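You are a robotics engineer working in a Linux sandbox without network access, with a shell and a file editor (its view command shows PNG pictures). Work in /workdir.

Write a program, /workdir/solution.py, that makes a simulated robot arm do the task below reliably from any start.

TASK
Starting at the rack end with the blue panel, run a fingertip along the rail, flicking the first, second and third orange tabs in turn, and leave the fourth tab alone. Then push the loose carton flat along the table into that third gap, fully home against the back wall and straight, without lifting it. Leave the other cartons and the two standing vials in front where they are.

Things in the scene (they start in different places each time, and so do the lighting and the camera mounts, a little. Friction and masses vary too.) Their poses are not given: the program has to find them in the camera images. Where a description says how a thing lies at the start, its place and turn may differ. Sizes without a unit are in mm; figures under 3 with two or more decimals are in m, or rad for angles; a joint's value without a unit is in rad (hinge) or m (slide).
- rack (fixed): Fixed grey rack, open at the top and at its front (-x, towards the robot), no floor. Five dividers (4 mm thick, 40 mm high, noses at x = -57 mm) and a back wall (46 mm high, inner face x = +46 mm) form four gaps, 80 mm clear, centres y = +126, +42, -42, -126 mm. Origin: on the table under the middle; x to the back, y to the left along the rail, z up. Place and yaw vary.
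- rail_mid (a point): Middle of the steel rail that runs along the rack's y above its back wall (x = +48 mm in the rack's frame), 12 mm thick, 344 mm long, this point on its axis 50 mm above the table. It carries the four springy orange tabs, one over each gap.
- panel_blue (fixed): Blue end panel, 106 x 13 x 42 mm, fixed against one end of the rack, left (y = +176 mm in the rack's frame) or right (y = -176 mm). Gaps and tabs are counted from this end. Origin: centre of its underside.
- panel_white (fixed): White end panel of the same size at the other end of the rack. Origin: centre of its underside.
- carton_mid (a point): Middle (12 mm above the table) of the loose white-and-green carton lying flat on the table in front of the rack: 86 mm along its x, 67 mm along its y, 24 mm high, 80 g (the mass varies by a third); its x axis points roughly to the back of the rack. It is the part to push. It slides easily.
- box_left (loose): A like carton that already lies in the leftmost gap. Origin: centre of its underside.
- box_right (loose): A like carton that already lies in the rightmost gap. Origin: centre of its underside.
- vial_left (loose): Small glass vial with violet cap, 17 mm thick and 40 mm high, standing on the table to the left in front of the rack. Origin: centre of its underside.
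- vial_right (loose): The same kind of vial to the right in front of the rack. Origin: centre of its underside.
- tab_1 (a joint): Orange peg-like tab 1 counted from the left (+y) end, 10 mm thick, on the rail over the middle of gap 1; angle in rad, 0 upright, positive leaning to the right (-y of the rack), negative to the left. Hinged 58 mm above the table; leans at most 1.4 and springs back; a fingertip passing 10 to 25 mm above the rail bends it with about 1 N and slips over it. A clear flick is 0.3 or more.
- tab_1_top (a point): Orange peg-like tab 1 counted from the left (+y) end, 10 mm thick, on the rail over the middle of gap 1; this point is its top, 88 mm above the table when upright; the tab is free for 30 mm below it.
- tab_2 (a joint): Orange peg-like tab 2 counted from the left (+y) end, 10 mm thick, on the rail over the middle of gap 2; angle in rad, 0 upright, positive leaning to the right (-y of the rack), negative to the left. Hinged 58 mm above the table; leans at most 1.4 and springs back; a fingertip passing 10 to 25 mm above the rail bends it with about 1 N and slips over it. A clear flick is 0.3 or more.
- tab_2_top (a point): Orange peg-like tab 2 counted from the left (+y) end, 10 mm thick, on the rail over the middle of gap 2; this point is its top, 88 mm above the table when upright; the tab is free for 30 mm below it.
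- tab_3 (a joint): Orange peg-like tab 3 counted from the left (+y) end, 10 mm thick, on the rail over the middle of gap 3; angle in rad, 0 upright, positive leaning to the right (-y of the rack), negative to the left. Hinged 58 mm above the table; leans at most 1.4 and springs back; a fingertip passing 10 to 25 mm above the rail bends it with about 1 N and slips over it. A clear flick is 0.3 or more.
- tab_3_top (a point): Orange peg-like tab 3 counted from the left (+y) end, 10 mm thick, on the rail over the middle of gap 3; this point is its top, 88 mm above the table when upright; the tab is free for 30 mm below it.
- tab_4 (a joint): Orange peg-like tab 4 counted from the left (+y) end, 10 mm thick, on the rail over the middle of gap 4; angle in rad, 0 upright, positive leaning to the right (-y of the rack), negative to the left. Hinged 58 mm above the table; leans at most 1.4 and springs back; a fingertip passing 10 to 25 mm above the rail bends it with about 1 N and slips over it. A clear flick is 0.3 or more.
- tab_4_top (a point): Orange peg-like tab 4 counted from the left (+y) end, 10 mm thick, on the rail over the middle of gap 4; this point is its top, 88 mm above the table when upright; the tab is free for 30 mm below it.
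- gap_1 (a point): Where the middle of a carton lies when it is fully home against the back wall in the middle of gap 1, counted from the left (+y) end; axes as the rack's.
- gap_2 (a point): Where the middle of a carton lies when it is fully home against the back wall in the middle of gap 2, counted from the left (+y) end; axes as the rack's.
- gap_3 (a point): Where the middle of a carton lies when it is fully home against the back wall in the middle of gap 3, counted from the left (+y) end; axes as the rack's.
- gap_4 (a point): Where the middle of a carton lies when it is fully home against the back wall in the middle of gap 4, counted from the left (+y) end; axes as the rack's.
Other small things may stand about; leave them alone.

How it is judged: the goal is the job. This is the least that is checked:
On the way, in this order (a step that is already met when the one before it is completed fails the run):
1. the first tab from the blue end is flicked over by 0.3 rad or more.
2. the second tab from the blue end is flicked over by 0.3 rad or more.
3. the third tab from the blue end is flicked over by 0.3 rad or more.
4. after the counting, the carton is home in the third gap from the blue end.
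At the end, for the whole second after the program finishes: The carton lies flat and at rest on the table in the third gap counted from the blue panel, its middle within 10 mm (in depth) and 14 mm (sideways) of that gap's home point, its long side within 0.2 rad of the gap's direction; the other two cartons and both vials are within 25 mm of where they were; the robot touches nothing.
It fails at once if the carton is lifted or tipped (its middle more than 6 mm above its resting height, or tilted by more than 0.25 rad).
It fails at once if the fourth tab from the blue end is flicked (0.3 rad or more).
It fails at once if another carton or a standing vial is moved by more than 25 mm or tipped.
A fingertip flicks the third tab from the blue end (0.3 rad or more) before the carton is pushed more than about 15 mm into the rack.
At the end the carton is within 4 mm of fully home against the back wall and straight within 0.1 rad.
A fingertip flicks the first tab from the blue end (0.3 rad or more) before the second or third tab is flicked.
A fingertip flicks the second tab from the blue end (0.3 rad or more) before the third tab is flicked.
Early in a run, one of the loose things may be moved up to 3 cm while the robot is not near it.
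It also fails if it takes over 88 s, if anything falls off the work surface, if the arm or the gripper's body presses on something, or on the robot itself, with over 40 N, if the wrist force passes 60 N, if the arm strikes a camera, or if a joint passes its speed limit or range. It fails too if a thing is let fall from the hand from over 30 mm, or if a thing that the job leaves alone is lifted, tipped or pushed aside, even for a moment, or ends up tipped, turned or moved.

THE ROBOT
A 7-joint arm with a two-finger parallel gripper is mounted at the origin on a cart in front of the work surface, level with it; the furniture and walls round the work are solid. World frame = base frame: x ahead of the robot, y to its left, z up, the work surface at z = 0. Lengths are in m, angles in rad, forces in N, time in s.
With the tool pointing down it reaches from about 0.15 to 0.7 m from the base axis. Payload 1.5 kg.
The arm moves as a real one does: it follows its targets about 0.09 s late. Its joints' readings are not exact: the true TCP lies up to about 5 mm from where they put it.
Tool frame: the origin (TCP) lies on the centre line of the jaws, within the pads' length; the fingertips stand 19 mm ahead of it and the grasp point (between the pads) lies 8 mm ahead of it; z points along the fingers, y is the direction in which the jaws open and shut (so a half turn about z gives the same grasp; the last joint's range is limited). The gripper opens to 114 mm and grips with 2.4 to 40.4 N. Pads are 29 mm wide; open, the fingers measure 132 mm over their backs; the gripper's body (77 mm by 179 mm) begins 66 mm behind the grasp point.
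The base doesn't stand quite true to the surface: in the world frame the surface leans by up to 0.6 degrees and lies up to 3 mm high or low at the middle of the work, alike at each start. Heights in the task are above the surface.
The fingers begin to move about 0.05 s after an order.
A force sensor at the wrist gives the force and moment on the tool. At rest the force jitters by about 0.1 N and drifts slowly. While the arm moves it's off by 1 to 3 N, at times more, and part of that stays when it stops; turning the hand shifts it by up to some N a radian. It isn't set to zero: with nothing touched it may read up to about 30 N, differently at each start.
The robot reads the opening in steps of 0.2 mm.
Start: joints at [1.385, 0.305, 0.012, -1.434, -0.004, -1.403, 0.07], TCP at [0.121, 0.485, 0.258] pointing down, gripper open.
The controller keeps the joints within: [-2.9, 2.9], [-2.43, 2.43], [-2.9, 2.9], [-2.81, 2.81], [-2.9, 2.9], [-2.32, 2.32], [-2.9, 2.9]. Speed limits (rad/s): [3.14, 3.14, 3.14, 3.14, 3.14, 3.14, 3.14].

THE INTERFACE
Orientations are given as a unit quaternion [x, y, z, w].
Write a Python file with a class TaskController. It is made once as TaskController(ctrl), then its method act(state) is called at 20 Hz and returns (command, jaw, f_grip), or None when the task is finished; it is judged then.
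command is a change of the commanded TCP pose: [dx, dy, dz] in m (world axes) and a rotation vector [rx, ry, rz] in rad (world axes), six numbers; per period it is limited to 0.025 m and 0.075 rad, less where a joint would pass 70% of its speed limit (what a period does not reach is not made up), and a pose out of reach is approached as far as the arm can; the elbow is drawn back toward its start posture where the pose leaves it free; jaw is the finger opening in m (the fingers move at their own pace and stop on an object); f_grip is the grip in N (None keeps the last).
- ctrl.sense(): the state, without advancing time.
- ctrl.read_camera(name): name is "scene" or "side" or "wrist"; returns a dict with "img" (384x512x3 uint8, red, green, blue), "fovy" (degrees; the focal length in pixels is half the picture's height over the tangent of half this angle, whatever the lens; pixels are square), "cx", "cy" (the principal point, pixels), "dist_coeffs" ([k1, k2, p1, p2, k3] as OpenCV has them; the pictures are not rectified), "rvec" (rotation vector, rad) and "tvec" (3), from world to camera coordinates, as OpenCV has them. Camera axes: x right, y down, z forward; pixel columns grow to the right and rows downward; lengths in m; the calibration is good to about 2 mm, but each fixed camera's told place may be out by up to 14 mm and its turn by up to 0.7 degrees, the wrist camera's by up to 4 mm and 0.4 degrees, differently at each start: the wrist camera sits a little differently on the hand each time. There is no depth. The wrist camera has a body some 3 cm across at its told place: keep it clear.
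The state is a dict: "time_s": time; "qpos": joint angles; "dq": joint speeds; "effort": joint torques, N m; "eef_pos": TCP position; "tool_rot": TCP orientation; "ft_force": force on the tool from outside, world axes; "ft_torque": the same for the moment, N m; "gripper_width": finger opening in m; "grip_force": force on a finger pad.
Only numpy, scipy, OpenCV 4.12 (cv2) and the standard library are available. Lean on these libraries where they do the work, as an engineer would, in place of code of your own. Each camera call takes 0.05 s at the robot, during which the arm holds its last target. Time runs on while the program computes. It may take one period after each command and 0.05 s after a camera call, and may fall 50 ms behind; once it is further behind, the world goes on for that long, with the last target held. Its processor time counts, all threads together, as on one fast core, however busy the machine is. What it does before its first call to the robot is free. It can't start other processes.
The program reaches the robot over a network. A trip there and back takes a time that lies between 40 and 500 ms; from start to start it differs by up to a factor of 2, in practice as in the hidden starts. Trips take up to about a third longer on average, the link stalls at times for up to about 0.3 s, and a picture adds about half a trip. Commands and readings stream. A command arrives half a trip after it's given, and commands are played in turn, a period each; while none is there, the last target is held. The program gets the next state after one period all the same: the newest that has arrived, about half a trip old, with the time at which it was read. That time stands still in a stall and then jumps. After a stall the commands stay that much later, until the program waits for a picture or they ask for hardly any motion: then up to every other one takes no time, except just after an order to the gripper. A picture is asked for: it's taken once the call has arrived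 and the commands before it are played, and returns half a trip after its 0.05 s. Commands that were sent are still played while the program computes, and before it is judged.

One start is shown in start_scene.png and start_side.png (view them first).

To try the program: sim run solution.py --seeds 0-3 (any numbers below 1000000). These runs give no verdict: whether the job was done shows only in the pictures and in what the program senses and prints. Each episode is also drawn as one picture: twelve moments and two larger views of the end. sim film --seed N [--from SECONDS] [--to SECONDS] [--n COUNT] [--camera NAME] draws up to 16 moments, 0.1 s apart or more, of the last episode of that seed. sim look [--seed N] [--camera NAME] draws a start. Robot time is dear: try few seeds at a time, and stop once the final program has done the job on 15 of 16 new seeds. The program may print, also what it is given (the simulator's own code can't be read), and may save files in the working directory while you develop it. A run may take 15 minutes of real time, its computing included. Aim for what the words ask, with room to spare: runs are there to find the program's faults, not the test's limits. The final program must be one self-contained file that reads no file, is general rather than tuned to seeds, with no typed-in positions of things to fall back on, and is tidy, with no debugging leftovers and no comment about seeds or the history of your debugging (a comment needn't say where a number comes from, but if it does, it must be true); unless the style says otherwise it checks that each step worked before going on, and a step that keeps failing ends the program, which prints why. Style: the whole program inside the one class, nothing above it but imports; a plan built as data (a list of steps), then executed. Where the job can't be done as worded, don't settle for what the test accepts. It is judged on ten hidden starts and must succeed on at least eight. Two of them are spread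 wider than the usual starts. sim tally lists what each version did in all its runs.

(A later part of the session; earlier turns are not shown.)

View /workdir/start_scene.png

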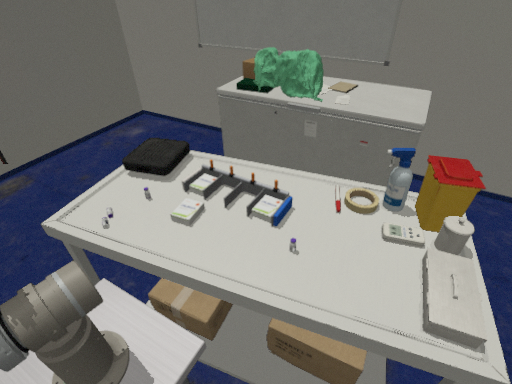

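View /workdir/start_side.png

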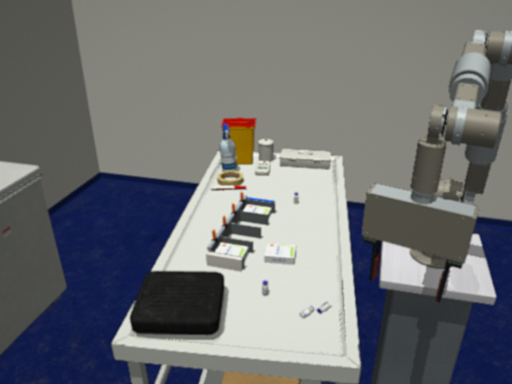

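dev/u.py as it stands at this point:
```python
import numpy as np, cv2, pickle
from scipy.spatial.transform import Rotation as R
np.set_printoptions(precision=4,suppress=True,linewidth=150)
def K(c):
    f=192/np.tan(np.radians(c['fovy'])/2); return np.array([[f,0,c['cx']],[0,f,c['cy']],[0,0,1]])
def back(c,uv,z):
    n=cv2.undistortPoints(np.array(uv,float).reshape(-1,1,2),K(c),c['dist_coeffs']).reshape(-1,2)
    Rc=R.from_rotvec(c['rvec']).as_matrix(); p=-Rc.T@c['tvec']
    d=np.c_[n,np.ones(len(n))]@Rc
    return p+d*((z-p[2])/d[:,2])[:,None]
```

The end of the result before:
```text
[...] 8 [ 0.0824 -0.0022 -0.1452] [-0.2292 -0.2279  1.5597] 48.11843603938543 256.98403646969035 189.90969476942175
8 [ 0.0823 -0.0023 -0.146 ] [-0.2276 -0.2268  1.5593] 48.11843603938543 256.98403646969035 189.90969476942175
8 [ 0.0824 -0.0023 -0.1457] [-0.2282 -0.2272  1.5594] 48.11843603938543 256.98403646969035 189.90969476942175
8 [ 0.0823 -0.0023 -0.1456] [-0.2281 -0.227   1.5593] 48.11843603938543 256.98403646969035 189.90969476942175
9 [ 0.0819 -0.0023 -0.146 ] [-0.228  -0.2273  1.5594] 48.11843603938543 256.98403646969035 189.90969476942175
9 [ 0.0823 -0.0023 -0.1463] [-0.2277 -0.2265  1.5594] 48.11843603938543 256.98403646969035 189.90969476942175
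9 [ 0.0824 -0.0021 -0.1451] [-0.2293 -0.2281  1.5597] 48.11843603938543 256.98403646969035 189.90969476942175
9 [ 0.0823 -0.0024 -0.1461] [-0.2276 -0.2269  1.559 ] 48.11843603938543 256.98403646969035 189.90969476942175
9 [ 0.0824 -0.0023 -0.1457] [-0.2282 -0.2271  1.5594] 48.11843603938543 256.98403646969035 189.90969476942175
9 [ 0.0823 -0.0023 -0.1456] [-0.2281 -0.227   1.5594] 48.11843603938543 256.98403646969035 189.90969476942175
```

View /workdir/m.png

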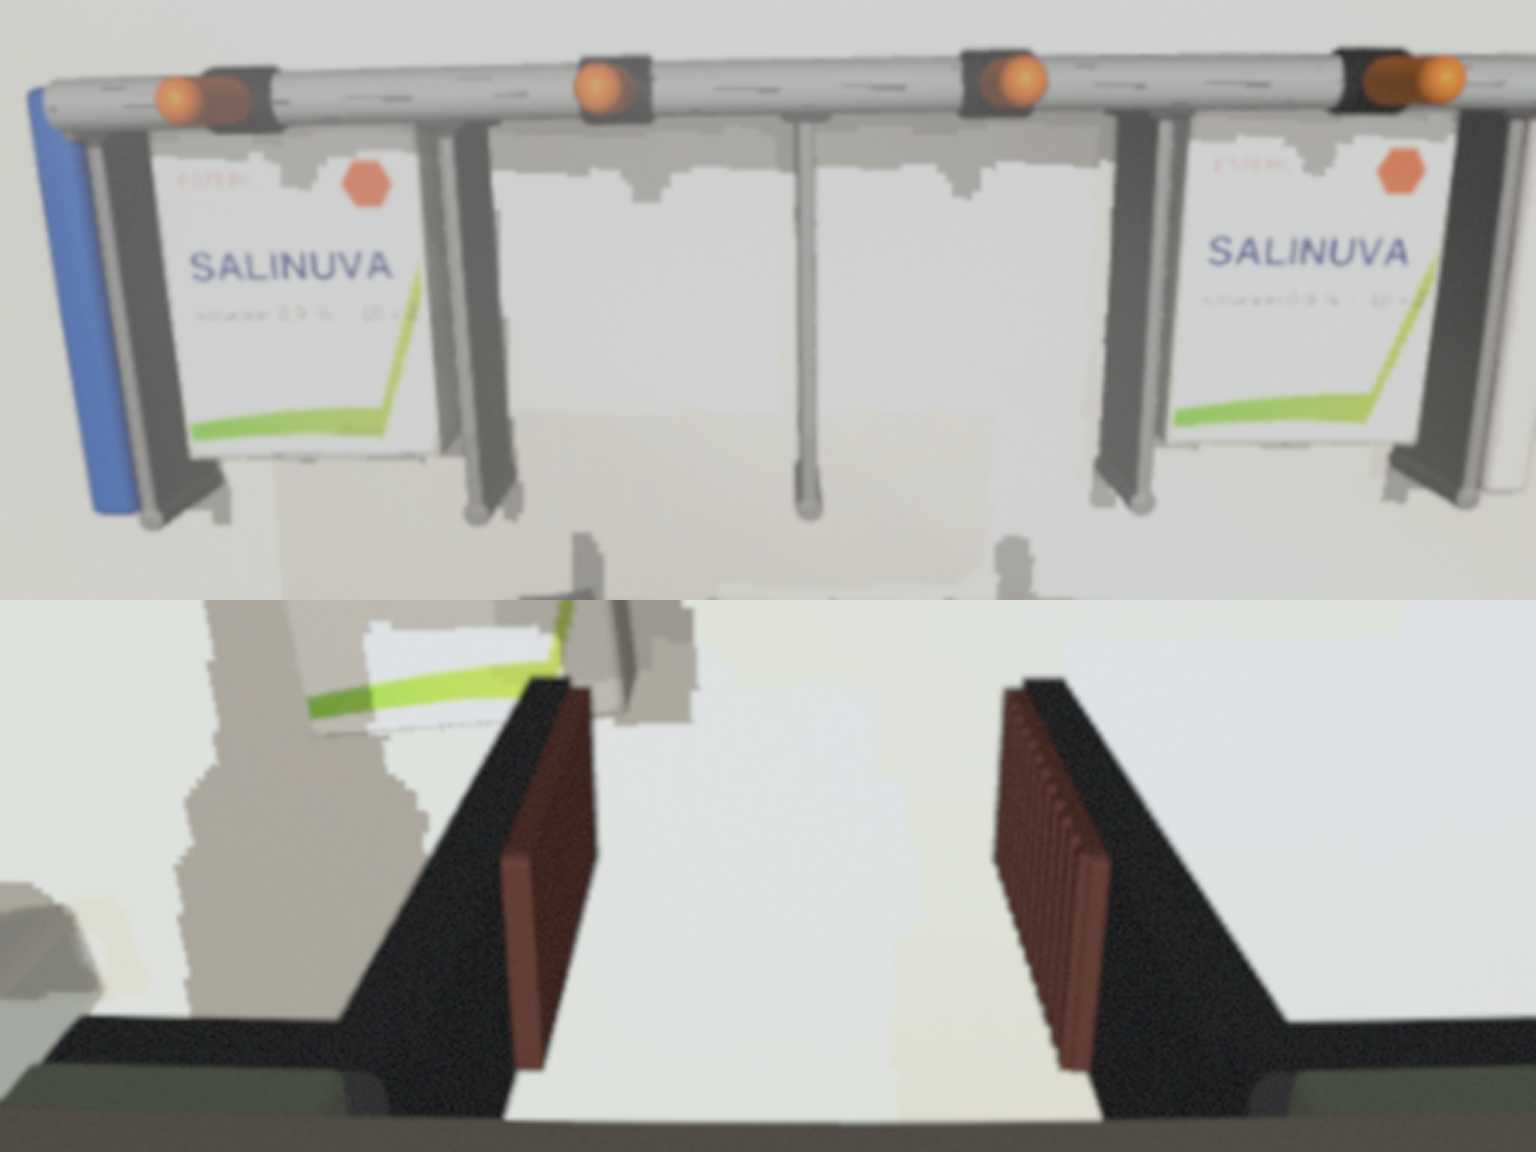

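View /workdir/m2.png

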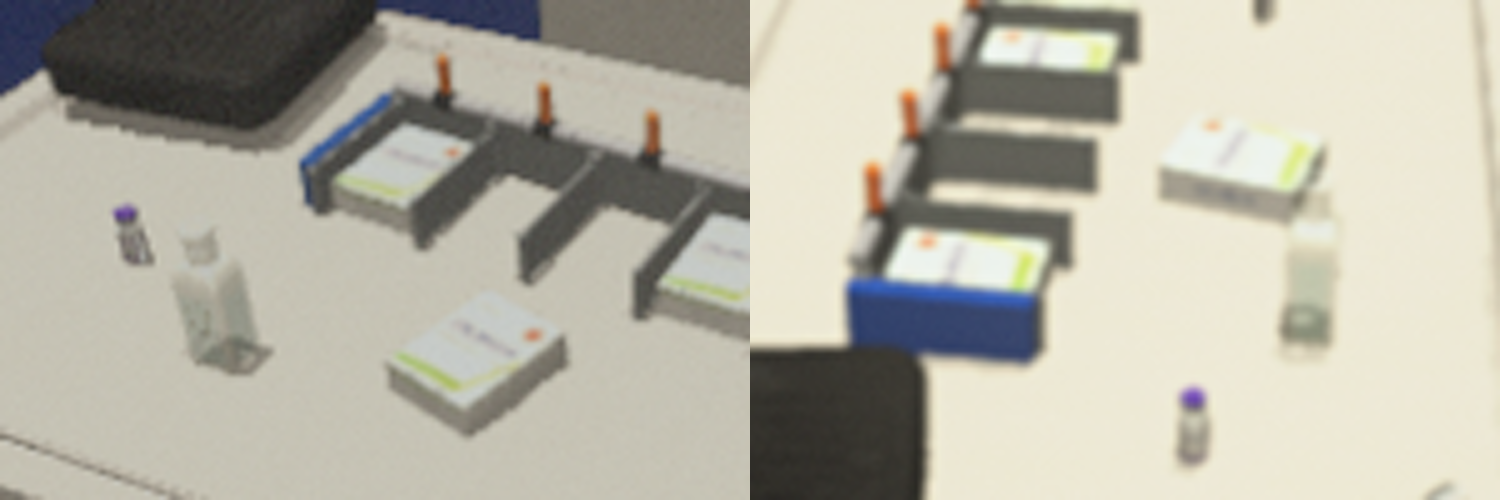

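```bash
cd /workdir; cat >> dev/u.py <<'E'
def proj(c,P): return cv2.projectPoints(np.array(P,float).reshape(-1,1,3),c['rvec'],c['tvec'],K(c),c['dist_coeffs'])[0].reshape(-1,2)
def load(): return {s:pickle.load(open(f'data/a_{s}.pkl','rb')) for s in (0,5,8,9)}
E
cat > dev/m1.py <<'E'
from u import *
D=load()
c=D[8][1]; b=back(c,[[155,221]],0)[0]; print(b,[(h,proj(c,b+[0,0,h])) for h in (.08,.09,.1,.11)])
c=D[8][0]; b=back(c,[[301,268]],0)[0]; print(b,[(h,proj(c,b+[0,0,h])) for h in (.08,.09,.1,.11)])
out=[]
for s,i,uv in ((0,5,(210,195)),(5,5,(145,170)),(8,5,(280,195)),(9,5,(130,168))):
    c=D[s][i]; p=back(c,[uv],.024)[0]
    g=(np.arange(600)-299.5)/5000
    X,Y=np.meshgrid(-g,-g,indexing='ij')
    m=proj(c,np.c_[X.ravel()+p[0],Y.ravel()+p[1],np.full(X.size,.024)]).reshape(600,600,2).astype(np.float32)
    out.append(cv2.remap(c['img'],m,None,cv2.INTER_CUBIC)[...,::-1]); print(s,p,D[s][1]['rack'])
o=np.vstack([np.hstack(out[:2]),np.hstack(out[2:])])
cv2.imwrite('m.png',o)
E
python3 dev/m1.py
```

View /workdir/m.png

```text
[0.3757 0.166  0.    ] [(0.08, array([[150.4544, 200.1782]])), (0.09, array([[149.8535, 197.4133]])), (0.1, array([[149.2449, 194.6101]])), (0.11, array([[148.6285, 191.7677]]))]
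[0.3606 0.1571 0.    ] [(0.08, array([[301.7985, 243.6899]])), (0.09, array([[301.9004, 240.5498]])), (0.1, array([[302.0028, 237.3866]])), (0.11, array([[302.1057, 234.2   ]]))]
0 [0.4255 0.1128 0.024 ] [ 0.5728  0.0642 -0.1107]
5 [0.4783 0.052  0.024 ] [ 0.6109 -0.0243 -0.0464]
8 [0.4314 0.0297 0.024 ] [0.5811 0.0545 0.0945]
9 [0.4876 0.0751 0.024 ] [0.6269 0.0051 0.0629]
```

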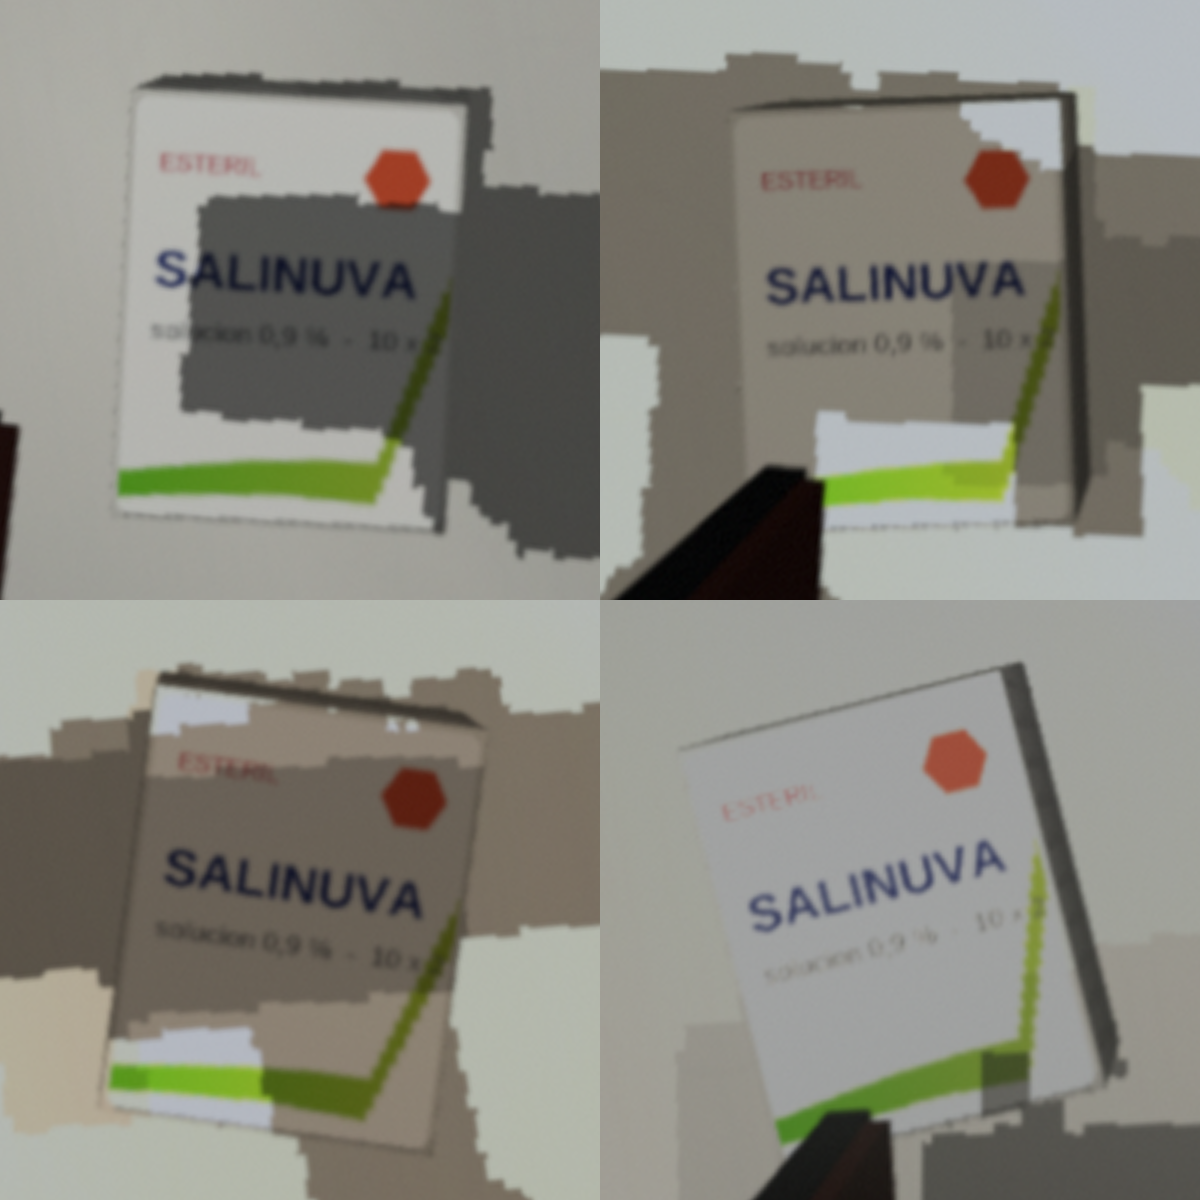

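```bash
cd /workdir; for s in $(seq 13 60); do sim look --seed $s --camera scene >/dev/null; done; ls pics | grep -c look; python3 -c "
import cv2,numpy as np
for k in range(2):
  ims=[cv2.resize(cv2.imread(f'pics/look_{i}.png')[135:290,90:370],None,fx=1.45,fy=1.45,interpolation=cv2.INTER_CUBIC) for i in range(15+24*k,39+24*k)]
  for j,im in enumerate(ims): cv2.putText(im,str(13+24*k+j),(5,215),0,.6,(0,0,255),2)
  cv2.imwrite(f'mm{k}.png',np.vstack([np.hstack(ims[4*r:4*r+4]) for r in range(6)]))"
```

View /workdir/mm0.png

View /workdir/mm1.png

```text
62
```

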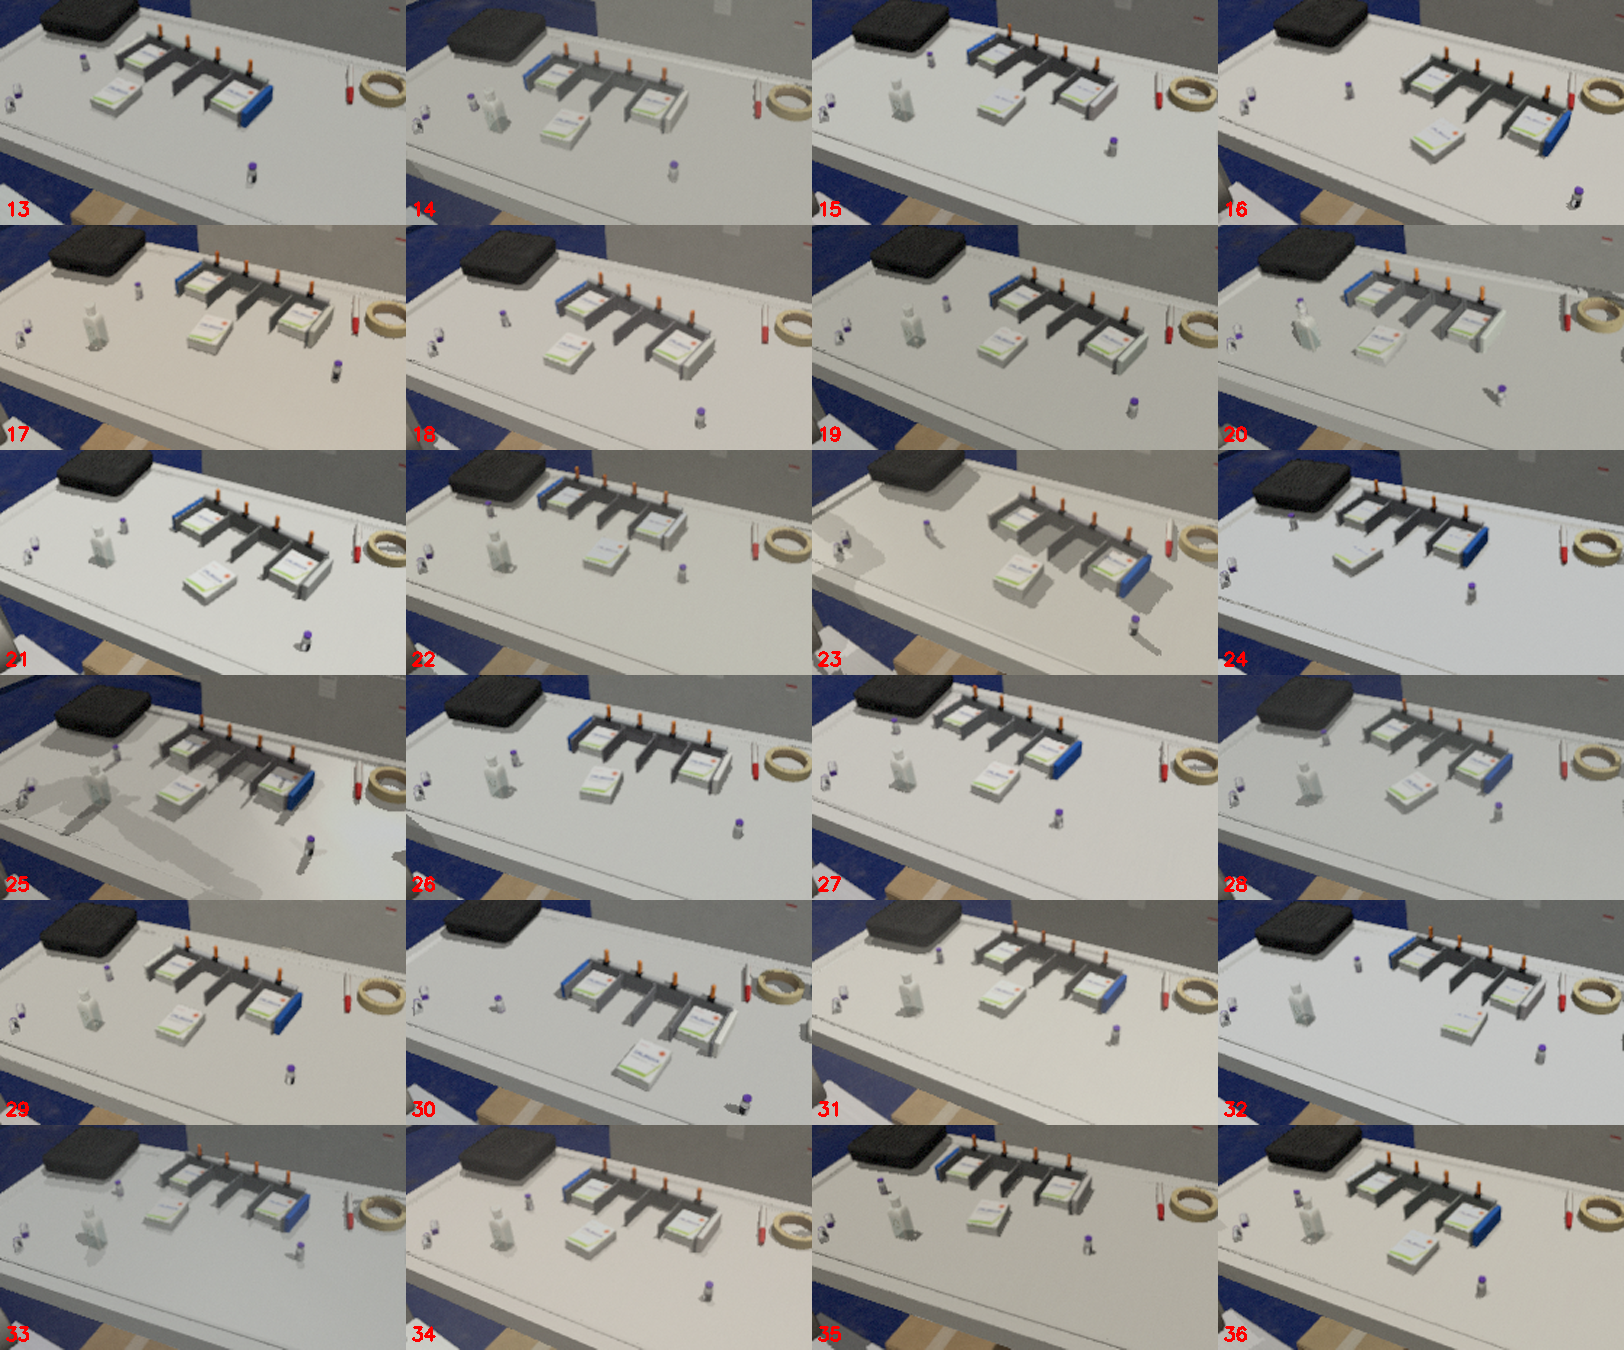

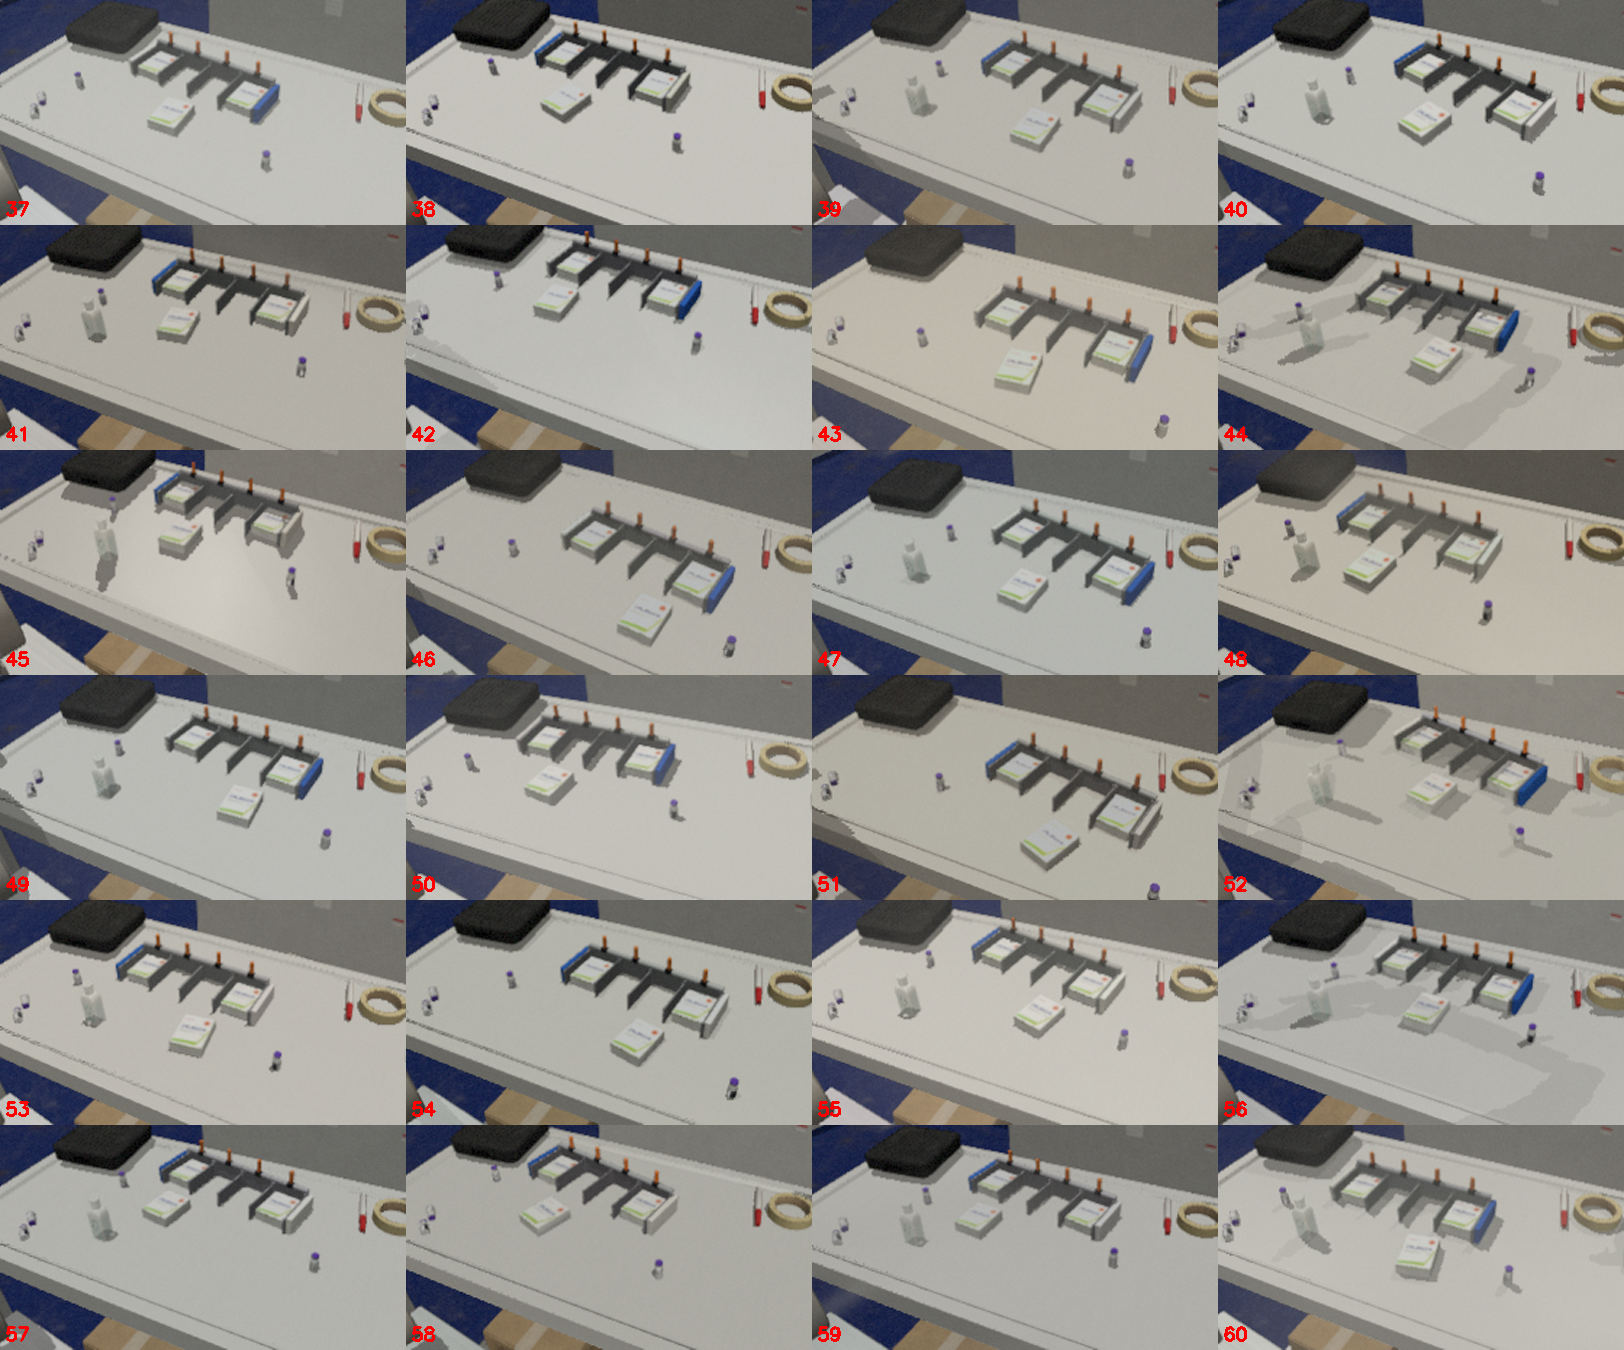

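```bash
cd /workdir; cat > dev/m2.py <<'E'
from u import *
D=load()
c=D[0][1]; print('spray',back(c,[[392,197]],0),'bin',back(c,[[435,220]],0))
m=cv2.imread('m.png')
from_=[[(135,88),(466,106),(438,532),(112,511)],[(158,684),(487,731),(430,1155),(101,1102)]]
to=np.float32([(50,50),(720,50),(720,910),(50,910)])
o=[cv2.warpPerspective(m,cv2.getPerspectiveTransform(np.float32(f),to),(770,960)) for f in from_]
for im in o:
    for k in range(-40,41,10):
        cv2.line(im,(0,480-k*10),(770,480-k*10),(255,255,0),1); cv2.line(im,(385-k*10,0),(385-k*10,960),(255,255,0),1)
cv2.imwrite('m2.png',np.hstack(o))
rows=[]
for s in D:
    r=[]
    for i in (2,5):
        im=cv2.GaussianBlur(D[s][i]['img'].astype(np.float32),(0,0),.6)+4
        R_,G,B=cv2.split(im)
        g=np.clip(np.minimum((G-B)/G,1),0,1)*(G>.9*R_); red=np.clip((R_-G)/R_,0,1); 
        r.append((np.dstack([np.clip((G-B)/G,0,1)*(G<.9*R_),g,red])*255).astype(np.uint8))
    rows.append(np.hstack(r))
cv2.imwrite('m3.png',np.vstack([np.hstack(rows[:2]),np.hstack(rows[2:])]))
E
python3 dev/m2.py
```

View /workdir/m2.png

View /workdir/m3.png

```text
spray [[ 0.7906 -0.4426  0.    ]] bin [[ 0.7355 -0.571   0.    ]]
```

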